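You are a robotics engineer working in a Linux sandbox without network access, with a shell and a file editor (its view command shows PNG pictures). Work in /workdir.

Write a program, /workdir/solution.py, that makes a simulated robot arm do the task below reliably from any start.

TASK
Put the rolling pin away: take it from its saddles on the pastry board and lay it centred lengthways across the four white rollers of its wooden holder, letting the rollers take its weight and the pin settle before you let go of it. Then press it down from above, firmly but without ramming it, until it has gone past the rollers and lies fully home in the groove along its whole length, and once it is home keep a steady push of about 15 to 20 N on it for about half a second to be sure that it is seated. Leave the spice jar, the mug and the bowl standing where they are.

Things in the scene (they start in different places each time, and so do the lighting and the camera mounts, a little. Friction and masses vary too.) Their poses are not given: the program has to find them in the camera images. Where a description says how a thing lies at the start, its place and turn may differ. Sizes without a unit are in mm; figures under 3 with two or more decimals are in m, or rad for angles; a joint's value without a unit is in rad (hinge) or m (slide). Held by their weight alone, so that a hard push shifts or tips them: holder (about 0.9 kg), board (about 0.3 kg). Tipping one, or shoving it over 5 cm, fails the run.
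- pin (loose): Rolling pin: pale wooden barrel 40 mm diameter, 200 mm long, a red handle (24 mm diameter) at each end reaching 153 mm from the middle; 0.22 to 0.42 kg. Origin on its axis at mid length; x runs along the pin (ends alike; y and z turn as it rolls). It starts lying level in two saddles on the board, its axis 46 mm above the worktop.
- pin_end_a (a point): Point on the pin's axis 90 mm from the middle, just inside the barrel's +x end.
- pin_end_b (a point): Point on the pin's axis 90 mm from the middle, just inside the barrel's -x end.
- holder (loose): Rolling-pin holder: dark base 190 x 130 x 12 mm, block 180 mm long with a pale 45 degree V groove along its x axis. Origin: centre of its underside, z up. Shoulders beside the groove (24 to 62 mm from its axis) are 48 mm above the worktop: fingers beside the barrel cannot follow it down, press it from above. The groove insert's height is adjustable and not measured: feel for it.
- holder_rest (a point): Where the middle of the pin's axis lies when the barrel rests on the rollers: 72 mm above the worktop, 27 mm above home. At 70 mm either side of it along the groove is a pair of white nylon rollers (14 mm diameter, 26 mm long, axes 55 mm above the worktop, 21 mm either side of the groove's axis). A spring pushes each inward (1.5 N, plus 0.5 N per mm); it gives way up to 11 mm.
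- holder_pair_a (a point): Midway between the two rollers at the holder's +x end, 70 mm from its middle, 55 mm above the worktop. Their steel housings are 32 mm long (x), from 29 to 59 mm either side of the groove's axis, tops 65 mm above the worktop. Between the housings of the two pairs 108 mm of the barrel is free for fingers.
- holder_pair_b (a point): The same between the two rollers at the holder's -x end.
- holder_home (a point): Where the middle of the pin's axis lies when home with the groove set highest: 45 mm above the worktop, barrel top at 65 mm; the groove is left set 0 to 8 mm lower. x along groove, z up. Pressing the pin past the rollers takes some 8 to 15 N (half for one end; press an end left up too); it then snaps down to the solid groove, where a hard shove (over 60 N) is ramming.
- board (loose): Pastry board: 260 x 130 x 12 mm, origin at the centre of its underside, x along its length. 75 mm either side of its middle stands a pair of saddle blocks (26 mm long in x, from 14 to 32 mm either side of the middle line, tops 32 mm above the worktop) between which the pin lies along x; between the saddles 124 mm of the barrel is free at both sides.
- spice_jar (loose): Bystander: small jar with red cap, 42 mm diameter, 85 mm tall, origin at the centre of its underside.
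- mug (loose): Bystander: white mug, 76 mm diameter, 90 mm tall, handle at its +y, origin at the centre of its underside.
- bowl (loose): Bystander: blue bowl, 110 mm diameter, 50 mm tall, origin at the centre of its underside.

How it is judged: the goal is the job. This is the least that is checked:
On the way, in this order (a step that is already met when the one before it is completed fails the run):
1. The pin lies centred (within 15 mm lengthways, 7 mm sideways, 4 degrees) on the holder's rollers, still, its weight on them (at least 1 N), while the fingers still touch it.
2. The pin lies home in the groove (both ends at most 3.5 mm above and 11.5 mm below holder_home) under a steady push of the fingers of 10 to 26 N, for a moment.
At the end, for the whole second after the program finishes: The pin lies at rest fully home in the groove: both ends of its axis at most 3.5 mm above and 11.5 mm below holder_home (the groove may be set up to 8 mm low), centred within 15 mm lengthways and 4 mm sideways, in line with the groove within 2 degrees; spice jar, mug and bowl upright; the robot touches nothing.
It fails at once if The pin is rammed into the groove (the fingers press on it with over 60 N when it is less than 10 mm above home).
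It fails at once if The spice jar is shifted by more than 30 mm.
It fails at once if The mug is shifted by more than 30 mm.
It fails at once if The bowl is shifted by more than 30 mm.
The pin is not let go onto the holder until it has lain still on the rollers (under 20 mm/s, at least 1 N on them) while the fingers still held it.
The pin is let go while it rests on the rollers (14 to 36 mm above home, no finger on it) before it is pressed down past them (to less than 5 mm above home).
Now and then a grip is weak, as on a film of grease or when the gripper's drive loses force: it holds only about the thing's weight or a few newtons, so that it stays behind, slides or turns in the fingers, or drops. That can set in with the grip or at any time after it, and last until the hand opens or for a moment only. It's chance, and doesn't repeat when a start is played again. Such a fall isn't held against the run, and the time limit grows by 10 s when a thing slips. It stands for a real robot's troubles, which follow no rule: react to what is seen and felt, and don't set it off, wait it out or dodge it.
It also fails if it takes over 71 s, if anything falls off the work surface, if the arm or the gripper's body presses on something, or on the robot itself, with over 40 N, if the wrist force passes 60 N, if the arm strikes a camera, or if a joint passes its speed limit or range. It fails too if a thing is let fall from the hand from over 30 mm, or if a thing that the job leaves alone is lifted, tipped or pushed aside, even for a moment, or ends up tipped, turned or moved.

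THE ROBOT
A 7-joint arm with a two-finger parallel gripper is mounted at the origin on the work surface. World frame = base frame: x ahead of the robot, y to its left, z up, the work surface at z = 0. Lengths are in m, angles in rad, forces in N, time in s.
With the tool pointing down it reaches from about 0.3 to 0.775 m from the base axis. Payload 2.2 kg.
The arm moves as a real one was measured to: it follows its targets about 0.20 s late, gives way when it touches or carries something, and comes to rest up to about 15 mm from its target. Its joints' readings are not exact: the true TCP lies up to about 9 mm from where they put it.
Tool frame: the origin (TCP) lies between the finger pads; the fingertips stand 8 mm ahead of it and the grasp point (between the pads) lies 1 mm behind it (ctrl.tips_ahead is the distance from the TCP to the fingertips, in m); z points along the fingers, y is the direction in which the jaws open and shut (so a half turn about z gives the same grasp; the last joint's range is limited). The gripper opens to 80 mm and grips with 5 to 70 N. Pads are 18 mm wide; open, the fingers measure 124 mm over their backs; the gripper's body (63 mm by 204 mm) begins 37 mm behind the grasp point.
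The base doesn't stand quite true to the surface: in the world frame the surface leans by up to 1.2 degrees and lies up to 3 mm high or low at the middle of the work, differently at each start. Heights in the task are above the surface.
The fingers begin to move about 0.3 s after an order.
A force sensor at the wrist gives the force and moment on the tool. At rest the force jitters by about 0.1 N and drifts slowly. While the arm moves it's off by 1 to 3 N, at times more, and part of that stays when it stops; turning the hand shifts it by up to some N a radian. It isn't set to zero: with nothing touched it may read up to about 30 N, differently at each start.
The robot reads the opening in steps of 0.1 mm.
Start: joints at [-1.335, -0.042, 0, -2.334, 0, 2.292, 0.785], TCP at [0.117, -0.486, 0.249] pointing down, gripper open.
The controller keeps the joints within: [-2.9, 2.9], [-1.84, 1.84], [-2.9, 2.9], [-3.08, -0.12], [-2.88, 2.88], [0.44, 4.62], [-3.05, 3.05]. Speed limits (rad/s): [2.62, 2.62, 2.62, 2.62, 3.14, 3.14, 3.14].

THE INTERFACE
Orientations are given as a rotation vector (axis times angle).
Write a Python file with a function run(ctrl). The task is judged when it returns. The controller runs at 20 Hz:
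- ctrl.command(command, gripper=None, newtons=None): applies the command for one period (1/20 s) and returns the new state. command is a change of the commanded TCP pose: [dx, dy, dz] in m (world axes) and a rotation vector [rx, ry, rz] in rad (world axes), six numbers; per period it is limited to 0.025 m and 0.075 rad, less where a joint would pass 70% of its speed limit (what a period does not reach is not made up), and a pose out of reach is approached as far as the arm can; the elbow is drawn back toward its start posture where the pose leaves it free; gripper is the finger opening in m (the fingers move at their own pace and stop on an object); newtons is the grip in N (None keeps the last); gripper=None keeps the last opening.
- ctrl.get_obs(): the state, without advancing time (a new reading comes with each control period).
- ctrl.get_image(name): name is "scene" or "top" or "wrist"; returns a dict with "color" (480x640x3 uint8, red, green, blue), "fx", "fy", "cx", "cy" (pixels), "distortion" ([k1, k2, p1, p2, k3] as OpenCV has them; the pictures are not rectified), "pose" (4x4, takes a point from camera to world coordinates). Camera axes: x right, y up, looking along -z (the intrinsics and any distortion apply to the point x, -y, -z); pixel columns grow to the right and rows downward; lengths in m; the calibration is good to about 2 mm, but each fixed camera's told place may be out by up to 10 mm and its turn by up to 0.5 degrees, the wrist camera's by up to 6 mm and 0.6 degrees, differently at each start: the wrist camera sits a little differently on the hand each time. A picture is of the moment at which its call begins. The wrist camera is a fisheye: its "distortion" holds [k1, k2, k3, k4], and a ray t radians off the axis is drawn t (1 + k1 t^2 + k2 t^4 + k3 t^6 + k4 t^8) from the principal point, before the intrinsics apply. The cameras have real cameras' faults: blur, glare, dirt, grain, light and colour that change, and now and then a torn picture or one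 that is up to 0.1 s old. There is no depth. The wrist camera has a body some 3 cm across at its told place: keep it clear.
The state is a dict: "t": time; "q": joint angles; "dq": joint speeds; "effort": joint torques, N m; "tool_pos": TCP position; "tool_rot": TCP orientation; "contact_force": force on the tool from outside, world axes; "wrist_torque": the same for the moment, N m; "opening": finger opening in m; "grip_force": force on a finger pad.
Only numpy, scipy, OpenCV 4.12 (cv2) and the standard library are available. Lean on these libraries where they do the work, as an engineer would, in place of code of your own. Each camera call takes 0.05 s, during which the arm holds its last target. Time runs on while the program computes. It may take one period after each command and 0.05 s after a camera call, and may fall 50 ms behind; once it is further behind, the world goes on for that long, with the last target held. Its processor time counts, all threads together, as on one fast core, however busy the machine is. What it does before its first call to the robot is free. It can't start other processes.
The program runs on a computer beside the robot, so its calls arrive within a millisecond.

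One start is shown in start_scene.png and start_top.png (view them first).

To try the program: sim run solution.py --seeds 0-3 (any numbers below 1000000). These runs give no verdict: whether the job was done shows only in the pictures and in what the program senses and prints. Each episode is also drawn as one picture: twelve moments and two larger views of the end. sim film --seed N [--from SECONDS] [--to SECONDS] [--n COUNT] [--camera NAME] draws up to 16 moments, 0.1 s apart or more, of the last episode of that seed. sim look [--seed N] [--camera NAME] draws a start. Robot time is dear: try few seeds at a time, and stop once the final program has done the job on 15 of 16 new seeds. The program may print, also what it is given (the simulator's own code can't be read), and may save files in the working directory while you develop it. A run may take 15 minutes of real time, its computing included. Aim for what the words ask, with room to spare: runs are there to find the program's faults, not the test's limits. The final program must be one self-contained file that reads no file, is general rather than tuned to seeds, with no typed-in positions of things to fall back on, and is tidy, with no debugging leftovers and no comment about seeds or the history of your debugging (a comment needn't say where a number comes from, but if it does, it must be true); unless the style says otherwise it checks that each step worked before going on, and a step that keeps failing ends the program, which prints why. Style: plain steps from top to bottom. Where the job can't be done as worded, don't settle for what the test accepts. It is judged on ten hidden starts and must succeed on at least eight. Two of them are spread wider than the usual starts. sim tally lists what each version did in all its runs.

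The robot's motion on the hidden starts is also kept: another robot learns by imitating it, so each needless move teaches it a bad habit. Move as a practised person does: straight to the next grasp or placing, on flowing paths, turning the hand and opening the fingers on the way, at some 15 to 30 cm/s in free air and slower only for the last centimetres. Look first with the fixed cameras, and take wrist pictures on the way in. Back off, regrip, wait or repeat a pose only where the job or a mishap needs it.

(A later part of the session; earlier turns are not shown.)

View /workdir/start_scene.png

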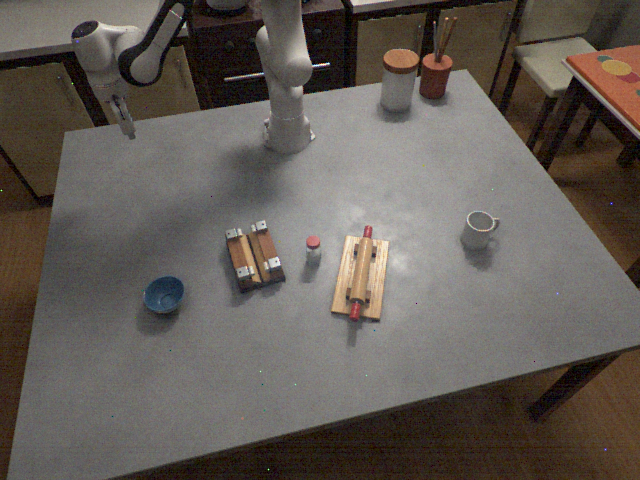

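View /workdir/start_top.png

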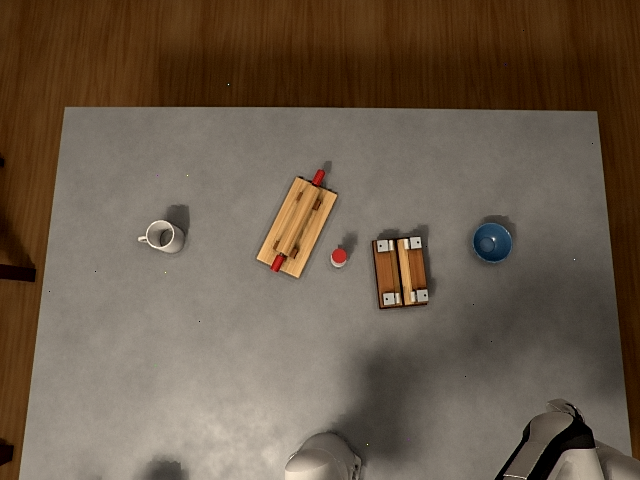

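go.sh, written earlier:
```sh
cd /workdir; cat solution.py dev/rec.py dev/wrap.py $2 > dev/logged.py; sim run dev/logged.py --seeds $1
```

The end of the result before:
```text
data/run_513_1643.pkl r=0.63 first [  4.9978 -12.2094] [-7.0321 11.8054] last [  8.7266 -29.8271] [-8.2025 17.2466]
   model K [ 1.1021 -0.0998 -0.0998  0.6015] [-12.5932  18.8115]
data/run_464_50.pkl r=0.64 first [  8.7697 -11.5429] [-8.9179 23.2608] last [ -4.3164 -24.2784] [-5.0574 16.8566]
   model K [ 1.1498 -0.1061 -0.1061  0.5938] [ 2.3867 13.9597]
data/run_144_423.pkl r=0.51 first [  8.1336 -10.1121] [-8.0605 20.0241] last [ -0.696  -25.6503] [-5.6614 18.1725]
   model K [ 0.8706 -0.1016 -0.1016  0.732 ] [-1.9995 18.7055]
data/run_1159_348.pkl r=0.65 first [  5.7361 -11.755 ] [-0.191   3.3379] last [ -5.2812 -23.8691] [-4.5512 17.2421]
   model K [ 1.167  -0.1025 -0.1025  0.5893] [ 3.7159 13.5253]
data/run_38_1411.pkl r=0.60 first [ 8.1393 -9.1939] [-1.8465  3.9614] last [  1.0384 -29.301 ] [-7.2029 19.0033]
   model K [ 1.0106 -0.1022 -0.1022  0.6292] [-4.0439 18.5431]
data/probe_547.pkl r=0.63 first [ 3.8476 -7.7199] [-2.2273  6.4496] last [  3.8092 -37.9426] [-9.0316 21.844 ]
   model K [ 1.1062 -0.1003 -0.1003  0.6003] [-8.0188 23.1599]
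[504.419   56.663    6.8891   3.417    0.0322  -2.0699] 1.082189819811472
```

```bash
cd /workdir; cat > dev/s1d.py <<'E'
import numpy as np
def sim(Fp,home,K,mode,v0,k,rng):
    D,m,fr=57,6.9,3.
    z=-.008;v=0;ref=z+.003;hist=[ref]*5;cm=[ref]*3;snap=False;F=0;vimp=None;zs=[z]*3;pk=0;rel=0;t=0;ok=0;Fm=0
    while t<10:
        f=F+rng.normal()*.35
        wanted=hist[-4]+(17.5-f)/600
        drop=np.clip(.3*(wanted-ref),-.002,v0*.05)
        vh=(zs[-1]-zs[-2])/.05
        if mode=='vel': drop-=k*max(0,vh-v0*.6)*.05
        if mode=='rel' and vimp is None:
            pk=max(pk,f); r=max(rel,k*(pk-f-.8)/600 if pk>3 else 0); drop-=r-rel; rel=r
        if mode=='lead':
            drop=min(drop,z+(max(f,0)+k)/600-ref)
        ref+=drop;hist.append(ref)
        for i in range(50):
            c=hist[-2] if i>25 else hist[-3]
            F=0 if z<0 or snap else Fp*np.interp(z,[0,.001,.007,.011,.018],[0,.35,1,.85,0])
            if z>.018: snap=True
            if z>home:
                if vimp is None: vimp=v;ti=t
                F=max(0,30000*(z-home)+500*v)
            v+=.001*(K*(c-z)-D*v-fr*np.tanh(v/.002)-F)/m; z+=.001*v
        zs.append(z);t+=.05
        if vimp is not None and F>15.5: return vimp*1e3,t
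    return np.nan,t
rng=np.random.default_rng(0)
for mode,v0,k in [('',.035,0),('',.02,0),('vel',.035,1),('vel',.035,1.5),('vel',.035,2),('vel',.03,1),('vel',.03,1.5),('rel',.035,1),('rel',.025,1),('lead',.035,6),('lead',.035,7),('lead',.035,8)]:
    R=np.array([sim(Fp,h,K,mode,v0,k,rng) for Fp in(5,7,10,13) for h in(.027,.035) for K in (520,730)])
    print(mode,v0,k,R[:,0].round(),'T',R[:,1].mean().round(1),R[:,1].max().round(1))
E
python3 dev/s1d.py
```

```text
 0.035 0 [ 76.  65.  53.  30.  95.  84.  76.  48. 123. 113. 113.  86. 142. 133.
 139. 114.] T 1.7 2.1
 0.02 0 [ 47.  26.  13.  22.  70.  50.  31.  20. 101.  84.  78.  28. 128. 113.
 117.  79.] T 3.0 3.6
vel 0.035 1 [ 50.   3.  33.  40.  78.  53.  16.  40. 112.  94.  71.  25. 135. 122.
 113.  60.] T 2.2 2.9
vel 0.035 1.5 [ 30.  25.  38.  33.  69.  25.  31.  41. 105.  82.  29.  41. 131. 113.
  96.  41.] T 2.4 3.1
vel 0.035 2 [  9.  31.  37.  17.  57.  21.  36.  33.  98.  66.  36.   8. 128. 107.
  76.  25.] T 2.6 3.3
vel 0.03 1 [ 35.  17.  32.  29.  67.  31.  26.  35. 102.  78.  45.  32. 130. 113.
 104.  24.] T 2.6 3.2
vel 0.03 1.5 [  5.  28.  31.   8.  51.  18.  32.  24.  94.  58.  22.  32. 123.  98.
  82.  24.] T 2.9 3.7
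rel 0.035 1 [39.  9. 30. 43. 52. 10. 25. 43. 78.  4. 24. 43. 97. 63. 18. 41.] T 2.3 2.9
rel 0.025 1 [13. 29. 28. 22. 13. 27. 27. 25. 42. 21. 28. 24. 80. 20. 24. 29.] T 3.2 3.8
lead 0.035 6 [20. 28. 20. 34. 20. 31. 22. 36. 19. 73. 23. 31.  9. 98. 20. 22.] T 2.8 4.4
lead 0.035 7 [ 28.  41.  29.  30.  23.  54.  29.  29.  28.  82.  31.  22.  47. 111.
  28.   9.] T 2.4 3.3
lead 0.035 8 [ 36.  55.  32.  24.  38.  69.  30.  18.  52.  98.  25.  27.  69. 117.
  22.  38.] T 2.3 2.9
```

```bash
cd /workdir; PYTHONPATH=dev python3 - <<'E'
from ed import edit
edit(
"CARRY_HEIGHT = 150 * MM","CARRY_HEIGHT = 155 * MM",
("ARM_STIFFNESS = 250","LOOK_INTERVAL"),'''ARM_STIFFNESS = 600             # vertically, N/m
SIDEWAYS_GIVE = 3 * MM          # per second and newton
''',
"        self.grip_order = None\n","        self.grip_order = None\n        self.empty_force = self.force[2]        # vertical reading with nothing in the hand\n",
("def feel_down(","# ---------------------------------------------------------------- the steps"),'''def feel_down(arm, unloaded, push, accepted, seconds, speed, depth):
    """Lower the hand until it is pushed back by `push` newtons, giving way to sideways forces.

    unloaded is the force reading before the touch. Returns True once the hand has been still for
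    `seconds` with the push in the accepted range, and False if that does not happen within depth.
    """
    lowest, end = arm.height - depth, arm.time + 8
    touched, peak, relieved = None, 0.0, 0.0
    heights, steady = [], 0.0
    while arm.height > lowest and arm.time < end:
        force = arm.force - unloaded
        heights.append(arm.height)
        still = len(heights) >= 4 and np.ptp(heights[-4:]) < 0.8 * MM
        steady = steady + PERIOD if still and accepted[0] < force[2] < accepted[1] else 0.0
        if steady > seconds:
            return True
        if touched is None and force[2] > 1.5:
            touched = arm.height

        # The force now felt answers the reference of one lag ago.
        wanted = arm.past_reference()[2, 3] - (push - force[2]) / ARM_STIFFNESS
        drop = np.clip(0.3 * (arm.reference[2, 3] - wanted), -speed * PERIOD, speed * PERIOD)
        if touched is not None:
            arm.trim[:2] += SIDEWAYS_GIVE * PERIOD * (force[:2] - np.clip(force[:2], -0.7, 0.7))
            # As the rollers give way, unwind the sprung arm so that it does not shoot after the pin.
            if touched - arm.height < 22 * MM:
                peak = max(peak, min(force[2], 15))
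                if touched - arm.height > 3 * MM:
                    relief = max(0, 1.1 * (peak - force[2] - 0.8) / ARM_STIFFNESS - relieved)
                    drop, relieved = drop - relief, relieved + relief
        light = force[2] < 8
        arm.step(raised(arm.reference, -drop), trimmed=(light, light, 0))
    return False


''',
("    def __init__(self, pin, holder, bystanders):","        self.in_saddles = True"),'''    def __init__(self, pin, board, holder, bystanders):
        self.pin, self.board, self.holder, self.bystanders = pin, board, holder, bystanders
''',
("    def sight_holder","    def rest("),'''    def sight_holder(self, picture, pin):
        """Update the holder's pose; returns what this picture alone says of it, or None."""
        holder, share = fit_outline(picture, self.holder, HOLDER, [picture.hand, (pin, PIN)],
                                    (10, 10, 8, 0.5, 0.5, 2))
        if share < 0.45:
            return None
        self.holder_sightings.append(level(holder[:3, 3], heading_of(holder)))
        self.holder = median_pose(self.holder_sightings[-5:])
        return self.holder_sightings[-1]

''',
"            scene = Scene(pin, holder, find_bystanders(picture, pin, holder))\n",'''            board, _ = fit_outline(picture, raised(pin, -SADDLE_HEIGHT), BOARD, [(pin, PIN)],
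                                   (10, 3, 0, 0, 0, 1), (6, 3))
            scene = Scene(pin, board, holder, find_bystanders(picture, pin, holder))
''',
("def pick(arm, scene):","class Grip"),'''def reach_pin(arm, scene):
    """Bring the open fingers around the middle of the barrel; tells whether they got there."""
    if not 0.28 < np.linalg.norm(scene.pin[:2, 3]) < REACH:
        raise Failed("the pin is out of reach")
    scene.pin = outward(scene.pin, heading_of(arm.tool))
    grasp = choose_grasp(scene)
    goal = scene.pin @ grasp
    in_line = np.linalg.norm((goal - arm.tool)[:2, 3]) < 12 * MM
    move = Move(arm, [] if in_line else arch(arm.reference, goal, 0.2, 0.09), goal, gentle=True)
    arm.grip_order = PICK_OPENING
    sightings = []
    for to_go in move:
        if 15 * MM < to_go < 0.33 and arm.look_due():
            picture = arm.look()
            if scene.in_saddles:
                scene.sight_board(picture)
            pin, share = scene.sight_pin(picture, scene.pin, (14, 6, 3) if len(sightings) > 1 else (24, 10, 4))
            if share > 0.5:
                sightings.append(pin)
                scene.pin = median_pose(sightings[-5:])
            move.goal = scene.pin @ grasp
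        unseen = to_go < 55 * MM and not sightings and not in_line
        blocked = to_go < 45 * MM and arm.force[2] - arm.empty_force > 10
        if unseen or blocked:
            print("The pin is not where it was expected." if unseen else "The hand came down on something.")
            arm.brake()
            return False
        if to_go < 5 * MM and np.linalg.norm((move.goal - arm.tool)[:3, 3]) < 15 * MM:
            arm.grip_order = 0.0        # the fingers take longer to arrive than the arm
    return True


def grip_pin(arm, scene):
    """Close the fingers. Returns the grip, or None if it is not firm on the barrel."""
    arm.grip_order = 0.0
    arm.wait(0.6, lambda: arm.opening < 58 * MM)
    arm.empty_force = arm.force[2]
    if not arm.wait(0.8, lambda: holding(arm) and arm.grip_force > 0.7 * GRIP_FORCE, trimmed=(0, 0, 0)):
        print(f"No firm grip: {arm.opening / MM:.0f} mm, {arm.grip_force:.0f} N.")
        return None
    # The pads centre the pin and square it; its place along and across them stays as it was seen.
    seen = relative(arm.tool, scene.pin)
    return Grip(pose(seen[:3, 3] * (1, 0, 1), (0, -np.arctan2(seen[2, 0], seen[0, 0]), 0)) @ HAND_DOWN)


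''',
("        self.sightings = [held, held]","        if best is not None:"),'''        self.sightings = [held, held]
        self.in_sight = True

    def watch(self, picture, scene):
        """One poor picture is let pass; after that the pin is sought at other slants too."""
        others = [picture.hand, (scene.board, BOARD), (scene.holder, HOLDER)]
        slants = () if self.in_sight else np.radians((12, -12, 24, -24, 0))
        best, best_share = None, 0.5
        for guess in [self.sightings[-1]] + [pose(rotvec=(0, slant, 0)) @ self.as_gripped for slant in slants]:
            pin, share = fit_outline(picture, picture.tool @ guess, PIN, others, (10, 1, 6, 0, 6, 0.5), (16, 6, 3))
            if share > best_share:
                best, best_share = relative(picture.tool, pin), share
            if best_share > 0.65:
                break
        self.in_sight = best is not None
''',
"abs(change[2]) > 5 * MM, abs(change[4]) > np.radians(4)","abs(change[2]) > 6 * MM, abs(change[4]) > np.radians(5)",
"(REST_HEIGHT + 45 * MM if near else CARRY_HEIGHT)","(REST_HEIGHT + 40 * MM if near else CARRY_HEIGHT)",
"        if to_go < 35 * MM:\n","        if to_go < min(35 * MM, 0.4 * move.length):\n",
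("def lasting(","def spot_fallen_pin"),'''def lay_down(arm, scene, grip, hanging):
    """Let the rollers take the pin's weight and see that it has settled centred on them."""
    weight = np.clip(arm.empty_force - hanging[2], 2.2, 4.1)
    settled = feel_down(arm, hanging, weight + 0.5, (weight - 0.6, weight + 3), 0.27, 0.025, LAY_GAP + 14 * MM)
    if not settled or not holding(arm):
        print("The rollers did not take the pin's weight.")
        return False
    picture = arm.look()
    grip.watch(picture, scene)
    scene.pin = picture.tool @ grip.held
    scene.sight_holder(picture, scene.pin)
    on_holder = relative(scene.rest(), scene.pin)
    if (abs(on_holder[:3, 3]) > np.array([10, 5, 10]) * MM).any() or abs(heading_of(on_holder)) > np.radians(3):
        print("The pin is off centre on the rollers by", np.round(on_holder[:3, 3] / MM), "mm.")
        return False
    return True


def find_again(arm, scene):
    """Open the hand and find where the pin has come to rest: right below it, or else from higher up."""
    arm.grip_order = PICK_OPENING
    arm.wait(0.3, trimmed=(0, 0, 0))
    arm.wait(1.2, lambda: arm.opening > 60 * MM, trimmed=(0, 0, 0))
    if np.linalg.norm((scene.rest() - arm.tool)[:2, 3]) < 60 * MM:
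        scene.pin, scene.in_saddles = scene.rest(), False
    if np.linalg.norm((scene.pin - arm.tool)[:2, 3]) < 60 * MM:
        pin, share = scene.sight_pin(arm.look(), scene.pin)
        if share > 0.65 and np.linalg.norm((pin - scene.pin)[:3, 3]) < 12 * MM:
            scene.pin = pin
            return

    scene.in_saddles = False
    radial = np.arctan2(arm.tool[1, 3], arm.tool[0, 3])
    over = level(np.r_[arm.reference[:2, 3], 0.24], heading_of(arm.reference)) @ HAND_DOWN
    drawn_back = level([0.4 * np.cos(radial), 0.4 * np.sin(radial), 0.36], radial) @ HAND_DOWN
    for viewpoint in (over, drawn_back):
        Move(arm, [], viewpoint).complete()
        previous, misses, end = None, 0, arm.time + 6
        while misses < 3 and arm.time < end:
            arm.wait(0.2)
            pin = spot_fallen_pin(arm, scene)
            if pin is None:
                misses += 1
            elif previous is not None and np.linalg.norm((pin - previous)[:2, 3]) < 3 * MM:
                scene.pin = pin
                return
            previous = pin
    raise Failed("the pin cannot be found lying still")


''',
("        held = pick(arm, scene)","            for _ in range(3):\n                hanging"),'''        grip = grip_pin(arm, scene) if reach_pin(arm, scene) else None
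        if grip is not None:
''',
("    forces = []\n    if not arm.wait(2, lambda: forces","def lift_off"),'''    if not arm.wait(2, lambda: arm.opening < 30 * MM):
        raise Failed("the fingers do not shut")
    forces = []
    for _ in range(3):
        arm.step()
        forces.append(arm.force)
    steady = feel_down(arm, np.mean(forces, axis=0), SEATING_PUSH, (15.7, 19.5), 0.52, 0.03, PRESS_GAP + 48 * MM)
    return top - arm.height if steady else 0.0


''',
"    until the push has been steady for half a second. Returns how far the pin went down.","    until the push has been steady for half a second. Returns how far below its rest on the\n    rollers the pin then lay, or 0 if no steady push was reached.",
("def lift_off",None),'''def lift_off(arm, scene):
    """Ease off the push and rise. Returns the pin's pose in the holder's frame, or None if unseen."""
    eased = arm.reference.copy()
    eased[2, 3] = arm.height
    Move(arm, [], raised(eased, 80 * MM), trimmed=(0, 0, 0)).complete()
    arm.wait(LAG, trimmed=(0, 0, 0))
    scene.in_saddles = False
    for _ in range(3):
        picture = arm.look()
        fits = [scene.sight_pin(picture, raised(scene.holder, height * MM) @ pose(rotvec=(0, slant, 0)))
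                for height, slant in ((41, 0), (57, 0.18), (57, -0.18))]
        pin, share = max(fits, key=lambda fit: fit[1])
        holder = scene.sight_holder(picture, pin)
        if share > 0.5 and holder is not None:
            return relative(holder, pin)
    return None


def press_home(arm, scene):
    """Press at the middle; if an end stays up, press that end and then the middle again."""
    for _ in range(3):
        stroke = press(arm, scene, 0.0)
        pin = lift_off(arm, scene)
        slant = 0.0 if pin is None else pin[2, 0]
        if stroke < 26 * MM and abs(slant) > 0.09:
            print("One end of the pin is still up.")
            press(arm, scene, np.sign(slant) * 45 * MM)
        elif stroke > 20 * MM:
            if pin is not None and abs(pin[0, 3]) > 15 * MM:
                raise Failed(f"the pin is in the groove, but {pin[0, 3] / MM:.0f} mm off centre")
            return
    raise Failed("the pin does not go home in the groove")


def run(ctrl):
    arm = Arm(ctrl)
    try:
        scene = survey(arm)
        calibrate_wrist_camera(arm)
        place_on_rollers(arm, scene)
        let_go(arm)
        press_home(arm, scene)
        print("The pin is home.")
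    except Failed as reason:
        print("Stopped:", reason)
''',
)
E
python3 - <<'E'
s=open('/workdir/dev/wrap.py').read()
s=s.replace("'pick',","'grip_pin',").replace(",'feel_down')",")").replace("v=r\n","v=r\n                if isinstance(r,Grip): r0=r; v=r.held\n").replace("isinstance(r,np.ndarray) and r.shape==(4,4): v=np.round(np.r_[r[:3,3]*1e3,Rotation.from_matrix(r[:3,:3]@HAND_DOWN[:3,:3]).as_euler('xyz',degrees=True)],1)","isinstance(v,np.ndarray) and v.shape==(4,4): v=np.round(np.r_[v[:3,3]*1e3,Rotation.from_matrix(v[:3,:3]@(np.eye(3) if name=='lift_off' else HAND_DOWN[:3,:3])).as_euler('xyz',degrees=True)],1)")
s=s.replace("a[1].empty_force","a[0].empty_force").replace("                if name=='lift_off': v=(v,np.round(relative(a[1].rest(),a[1].pin)[:3,3]*1e3,1).tolist())\n","                if name=='find_again': v=np.round(a[1].pin[:3,3]*1e3),np.round(a[1].pin[:3,0],2)\n")
s=s.replace("        f=c.ims[0]","""        L=[l[3] for l in c.log]; z=np.array([l['tool_pos'][2] for l in L]); t=np.array([l['t'] for l in L]); F=np.array([l['contact_force'] for l in L]); F=F-F[-1]; m=np.array([l['opening']<.003 for l in L]); big=np.where(m&(F[:,2]>14))[0]
        if len(big):
            zh=z[big[-3]]; i=np.where(m&(z<zh+.001))[0][0]; hold=F[big[-14:-4]]
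            print('landing mm/s',np.round(-np.diff(z[i-4:i+1])/.05*1e3),'Fmax %.1f'%F[m,2].max(),'rollers %.1f'%F[:i-2][m[:i-2],2].max(),'hold',np.round([hold[:,2].min(),hold[:,2].max()],1),'side %.1f'%np.linalg.norm(hold[:,:2],axis=1).max())
        f=c.ims[0]""")
open('/workdir/dev/wrap.py','w').write(s)
E
sh dev/go.sh 3-6
```

```text
seed 3: ran (15.16 s, 0.16 s of it while the program computed)
  peaks (forces smoothed over 0.04 s; joint_speed as a share of its limit): {'wrist_N': 20.09, 'joint_speed': 0.26}
  printed:
    0.15 choose_grasp [ 0.  0.  0. -0.  0.  0.]
    3.90 grip_pin [-2.   0.  -1.9 -0.   0.4  0. ]
    7.05 carry [ 4.4717  0.0751 -3.485 ]
    7.90 lay_down (True, [5.8, 0.5, 1.3], np.float64(0.5), 'W', np.float64(3.4))
    12.70 press 0.0303
    13.81 lift_off [10.2 -0.5 35.8  0.  -2.5  0.5]
    The pin is home.
    landing mm/s [24. 25. 27. 28.] Fmax 17.9 rollers 5.8 hold [15.5 17.9] side 8.4
    run_464_50
seed 4: ran (17.6 s, 0.05 s of it while the program computed)
  peaks (forces smoothed over 0.04 s; joint_speed as a share of its limit): {'wrist_N': 20.7, 'joint_speed': 0.25}
  printed:
    0.10 choose_grasp [ 0.  0.  0. 12.  0.  0.]
    5.25 grip_pin [-2.8  0.  -3.4 -0.  -0.2  0. ]
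    8.70 carry [-10.7212  -1.1431  -6.8027]
    9.90 lay_down (True, [2.5, 0.8, 0.2], np.float64(-0.2), 'W', np.float64(2.8))
    15.20 press 0.0301
    16.30 lift_off [ 7.  -0.  35.8 -0.  -0.6  0.4]
    The pin is home.
    landing mm/s [ 9. 16. 22. 19.] Fmax 18.8 rollers 7.0 hold [15.8 18.2] side 7.2
    run_1159_348
seed 5: ran (15.57 s, 0.12 s of it while the program computed)
  peaks (forces smoothed over 0.04 s; joint_speed as a share of its limit): {'wrist_N': 21.59, 'joint_speed': 0.24}
  printed:
    0.15 choose_grasp [ 0.  0.  0. -0.  0.  0.]
    3.70 grip_pin [-3.1  0.  -2.5 -0.   0.1  0. ]
    6.90 carry [  1.9811 -11.979   -5.2221]
    7.95 lay_down (True, [3.0, -0.2, 1.4], np.float64(0.5), 'W', np.float64(2.3))
    13.15 press 0.0319
    14.27 lift_off [ 8.1 -0.9 39.   0.   0.2  0.5]
    The pin is home.
    landing mm/s [27. 30. 32. 17.] Fmax 18.7 rollers 6.9 hold [15.5 17.9] side 7.0
    run_222_226
seed 6: ran (16.41 s, 0.06 s of it while the program computed)
  peaks (forces smoothed over 0.04 s; joint_speed as a share of its limit): {'wrist_N': 20.86, 'joint_speed': 0.28}
  printed:
    0.10 choose_grasp [ 0.  0.  0. -0.  0.  0.]
    4.75 grip_pin [-3.5  0.  -3.5 -0.  -0.2 -0. ]
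    7.65 carry [-6.4373 12.9499 -0.7381]
    8.70 lay_down (True, [3.8, 0.6, 2.0], np.float64(-0.2), 'W', np.float64(2.3))
    14.00 press 0.0301
    15.11 lift_off [ 7.5  1.1 37.   0.  -1.2 -0.1]
    The pin is home.
    landing mm/s [ 1.  7. 14. 20.] Fmax 18.4 rollers 7.2 hold [15.7 17.7] side 6.9
    run_510_145
seed 3 drawn, picture: /workdir/pics/film_23_3.png
seed 4 drawn, picture: /workdir/pics/film_23_4.png
seed 5 drawn, picture: /workdir/pics/film_23_5.png
seed 6 drawn, picture: /workdir/pics/film_23_6.png
4 run
```

```bash
cd /workdir; python3 dev/pl2.py 464_50 222_226; cat > dev/last.py <<'E'
import sys,pickle; sys.path.insert(0,'dev'); sys.path.insert(0,'.')
from draw import *; import solution as S
out=[]
for f in sys.argv[1:]:
    d=pickle.load(open('data/run_%s.pkl'%f,'rb'))
    for back in (2,1):
        i,_,_,H,_,fr,_=[n for n in d['notes'] if n[1]=='holder'][-back]
        pic=S.Picture(d['ims'][i][2],True); pic.frame=fr
        P=max([n for n in d['notes'] if n[1]=='pin' and n[0]==i],key=lambda n:n[4])[3]
        o=d['ims'][i][1]; hand=(S.pose(o['tool_pos'],o['tool_rot']),S.hand_solids(o['opening']))
        print(six(S.relative(H,P)))
        out.append(overlay(S,pic,[(P,S.PIN,[hand,(H,S.HOLDER)],(0,255,0)),(H,S.HOLDER,[hand,(P,S.PIN)],(0,255,255))],3)[:1150,550:1300])
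cv2.imwrite('data/o.png',np.vstack([np.hstack(out[i:i+2]) for i in range(0,len(out),2)]))
E
python3 dev/last.py 464_50
```

View /workdir/data/p.png

View /workdir/data/o.png

```text
[ 6.8 -1.1 68.2 -0.7 -1.  -0.4]
[10.4 -0.5 35.8 -0.  -2.2  0.5]
```

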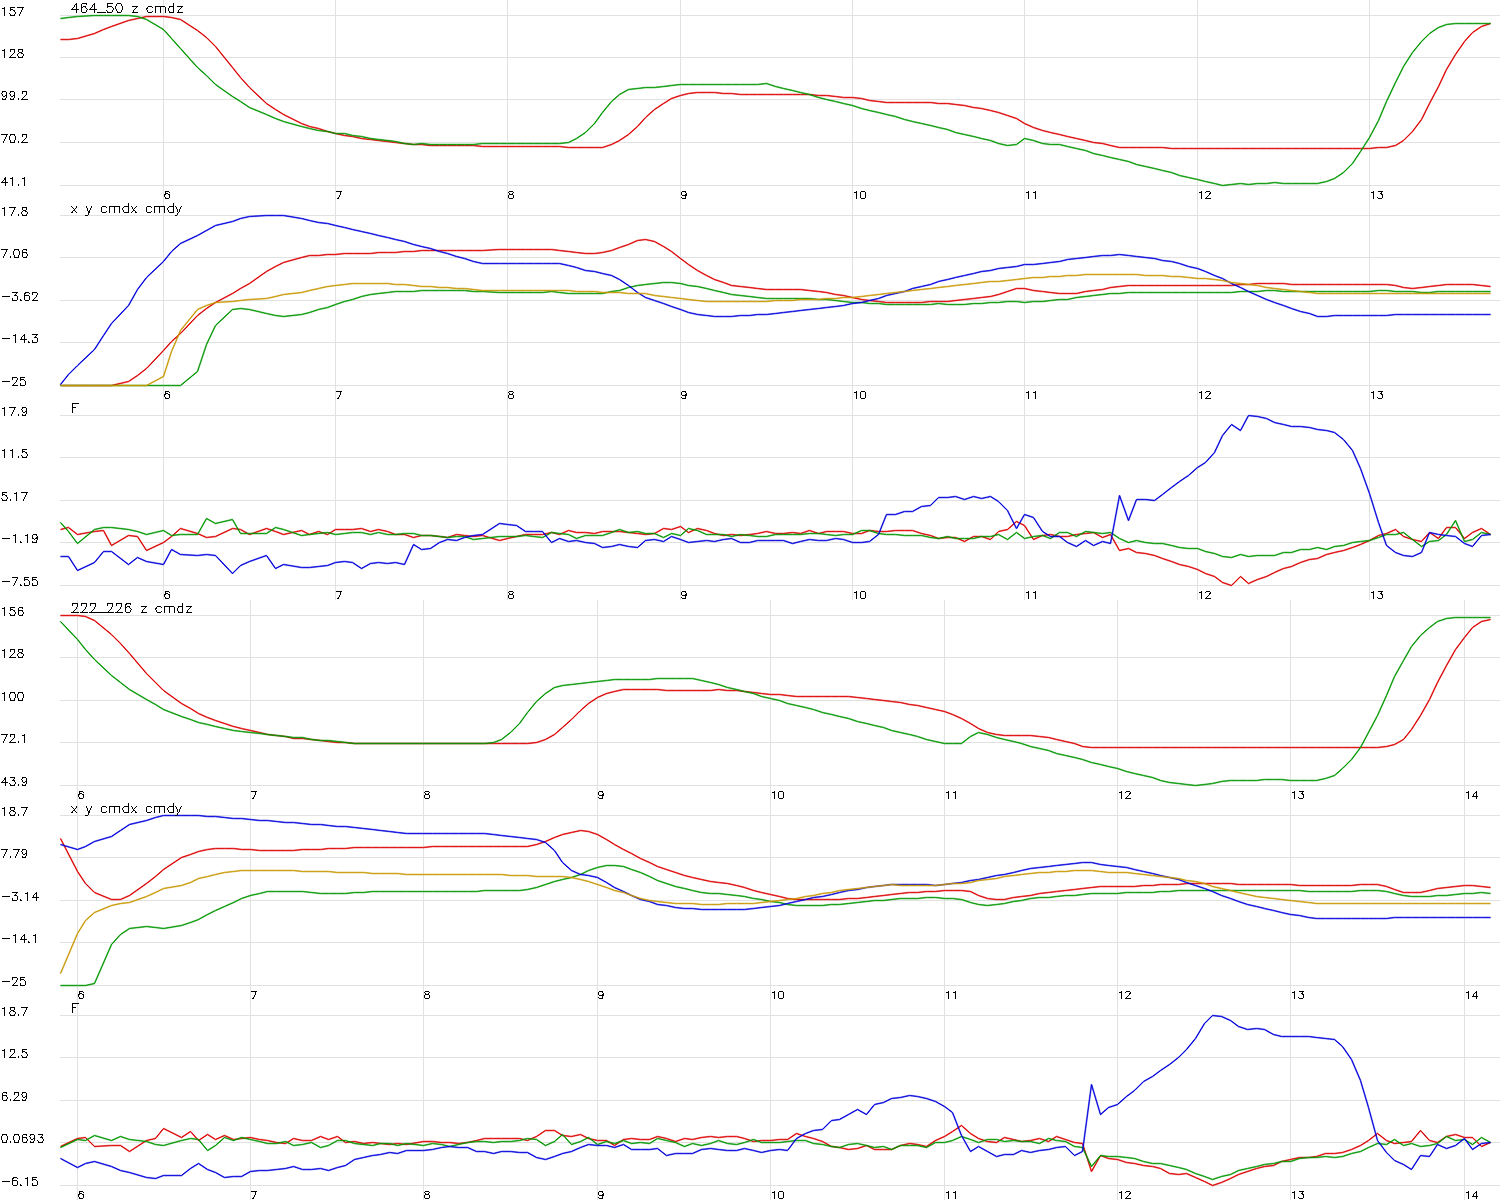

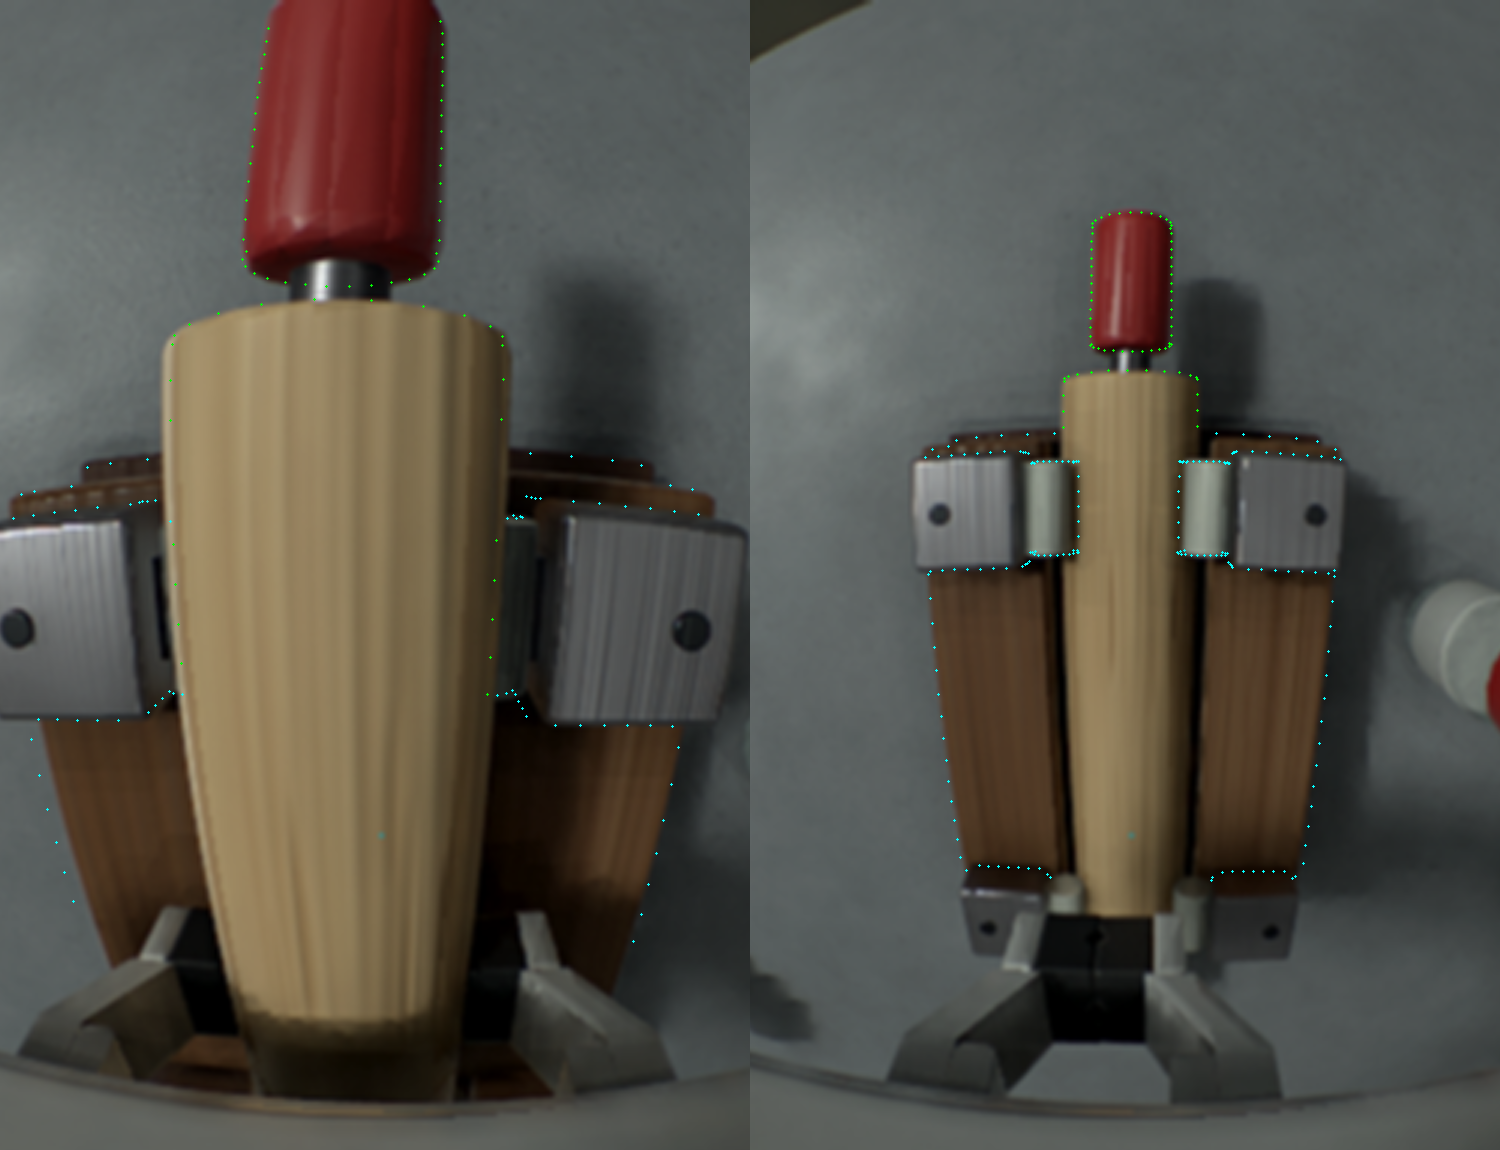

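```bash
cd /workdir; PYTHONPATH=dev python3 - <<'E'
from ed import edit
edit(
"        self.trim = np.clip(self.trim + TRIM_GAIN * error * np.r_[trimmed, 1, 1, 1], -MAX_TRIM, MAX_TRIM)",
'''        gain = TRIM_GAIN / (1 + velocity @ velocity / 0.13 ** 2)      # fast moves say little about the resting error
        self.trim = np.clip(self.trim + gain * error * np.r_[trimmed, 1, 1, 1], -MAX_TRIM, MAX_TRIM)''',
"TRIM_GAIN = 0.12 ","TRIM_GAIN = 0.14 ",
"            touched = arm.height\n",'''            touched = arm.height
            arm.stay_lengthways()
''',
"    def brake(self):",'''    def stay_lengthways(self):
        """Accept where the hand now is along its x axis, so as not to drag what it touches."""
        along = unit(self.tool[:3, 0] * (1, 1, 0))
        offset = along * (difference(self.tool, self.reference)[:3] @ along)
        self.reference = pose(offset) @ self.reference
        self.trim[:3] -= offset

    def brake(self):''',
"    for _ in Move(arm, [(corner, 10 * MM)], above):","    for _ in Move(arm, [(corner, 10 * MM)], above, trimmed=(0, 0, 1)):",
"arm.wait(2, lambda: arm.opening < 30 * MM)","arm.wait(2, lambda: arm.opening < 30 * MM, trimmed=(0, 0, 1))",
"        arm.step()\n        forces","        arm.step(trimmed=(0, 0, 0))\n        forces",
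"RELEASE_OPENING = 54","RELEASE_OPENING = 56",
"SEATING_PUSH = 17.5","SEATING_PUSH = 18",
)
E
sh dev/go.sh 5-8 > data/out.txt; cat data/out.txt; python3 dev/pl2.py $(grep -o 'run_.*' data/out.txt | cut -c5- | head -3)
```

View /workdir/data/p.png

```text
seed 5: ran (20.25 s, 0.05 s of it while the program computed)
  peaks (forces smoothed over 0.04 s; joint_speed as a share of its limit): {'wrist_N': 22.72, 'joint_speed': 0.23}
  printed:
    0.10 choose_grasp [ 0.  0.  0. -0.  0.  0.]
    3.65 grip_pin [-1.5  0.  -1.2 -0.   0.1 -0. ]
    4.35 carry None
    The pin slipped out of the fingers.
    5.35 find_again (array([ 524., -282.,   42.]), array([ 0.92, -0.38,  0.  ]))
    5.35 choose_grasp [ 0.  0.  0. -0.  0.  0.]
    7.95 grip_pin [-1.3  0.  -0.7 -0.   0.1  0. ]
    11.15 carry [  1.7263 -11.9419  -4.8666]
    12.20 lay_down (True, [1.8, 0.3, 0.4], np.float64(0.2), 'W', np.float64(2.3))
    17.85 press 0.032
    18.95 lift_off [ 1.4 -0.2 36.6  0.   0.3  0.2]
    The pin is home.
    landing mm/s [22. 27. 31. 31.] Fmax 20.7 rollers 7.8 hold [15.8 17.7] side 6.4
    run_222_226
seed 6: ran (16.6 s, 0.1 s of it while the program computed)
  peaks (forces smoothed over 0.04 s; joint_speed as a share of its limit): {'wrist_N': 21.59, 'joint_speed': 0.29}
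  printed:
    0.15 choose_grasp [ 0.  0.  0. -0.  0.  0.]
    4.80 grip_pin [-1.7  0.  -1.5 -0.  -0.2 -0. ]
    7.70 carry [-6.308  12.5118 -0.7512]
    8.85 lay_down (True, [1.5, 1.5, 1.2], np.float64(0.1), 'W', np.float64(2.4))
    14.20 press 0.0302
    15.30 lift_off [ 1.   1.3 34.4  0.  -1.5 -0.5]
    The pin is home.
    landing mm/s [18. 11.  8. 10.] Fmax 19.2 rollers 8.3 hold [16.4 17.9] side 6.7
    run_510_145
seed 7: ran (15.97 s, 0.12 s of it while the program computed)
  peaks (forces smoothed over 0.04 s; joint_speed as a share of its limit): {'wrist_N': 21.55, 'joint_speed': 0.23}
  printed:
    0.17 choose_grasp [ 0.  0.  0. -0.  0.  0.]
    3.92 grip_pin [-1.7  0.  -0.8 -0.  -0.3 -0. ]
    7.32 carry [ 1.7845 -9.0992 -2.1961]
    8.27 lay_down (True, [2.5, 0.5, 1.0], np.float64(0.3), 'W', np.float64(2.8))
    13.57 press 0.0296
    14.67 lift_off [-1.3  0.3 42.1 -0.1  0.2 -0.2]
    The pin is home.
    landing mm/s [14. 20. 25. 20.] Fmax 20.0 rollers 7.8 hold [17.  18.1] side 7.2
    run_275_101
seed 8: ran (16.8 s, 0.1 s of it while the program computed)
  peaks (forces smoothed over 0.04 s; joint_speed as a share of its limit): {'wrist_N': 21.01, 'joint_speed': 0.24}
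  printed:
    0.15 choose_grasp [0. 0. 0. 6. 0. 0.]
    5.00 grip_pin [-1.6  0.  -1.1 -0.   0.   0. ]
    7.85 carry [1.391  0.687  5.5029]
    8.95 lay_down (True, [1.8, 1.2, -0.8], np.float64(-0.0), 'W', np.float64(2.3))
    14.40 press 0.029
    15.50 lift_off [ 0.8 -3.5 33.8 -0.2 -0.1  0.7]
    The pin is home.
    landing mm/s [58. 45. 30. 12.] Fmax 19.7 rollers 6.8 hold [17.2 18.3] side 4.7
    run_21_830
seed 5 drawn, picture: /workdir/pics/film_27_5.png
seed 6 drawn, picture: /workdir/pics/film_27_6.png
seed 7 drawn, picture: /workdir/pics/film_27_7.png
seed 8 drawn, picture: /workdir/pics/film_27_8.png
4 run
```

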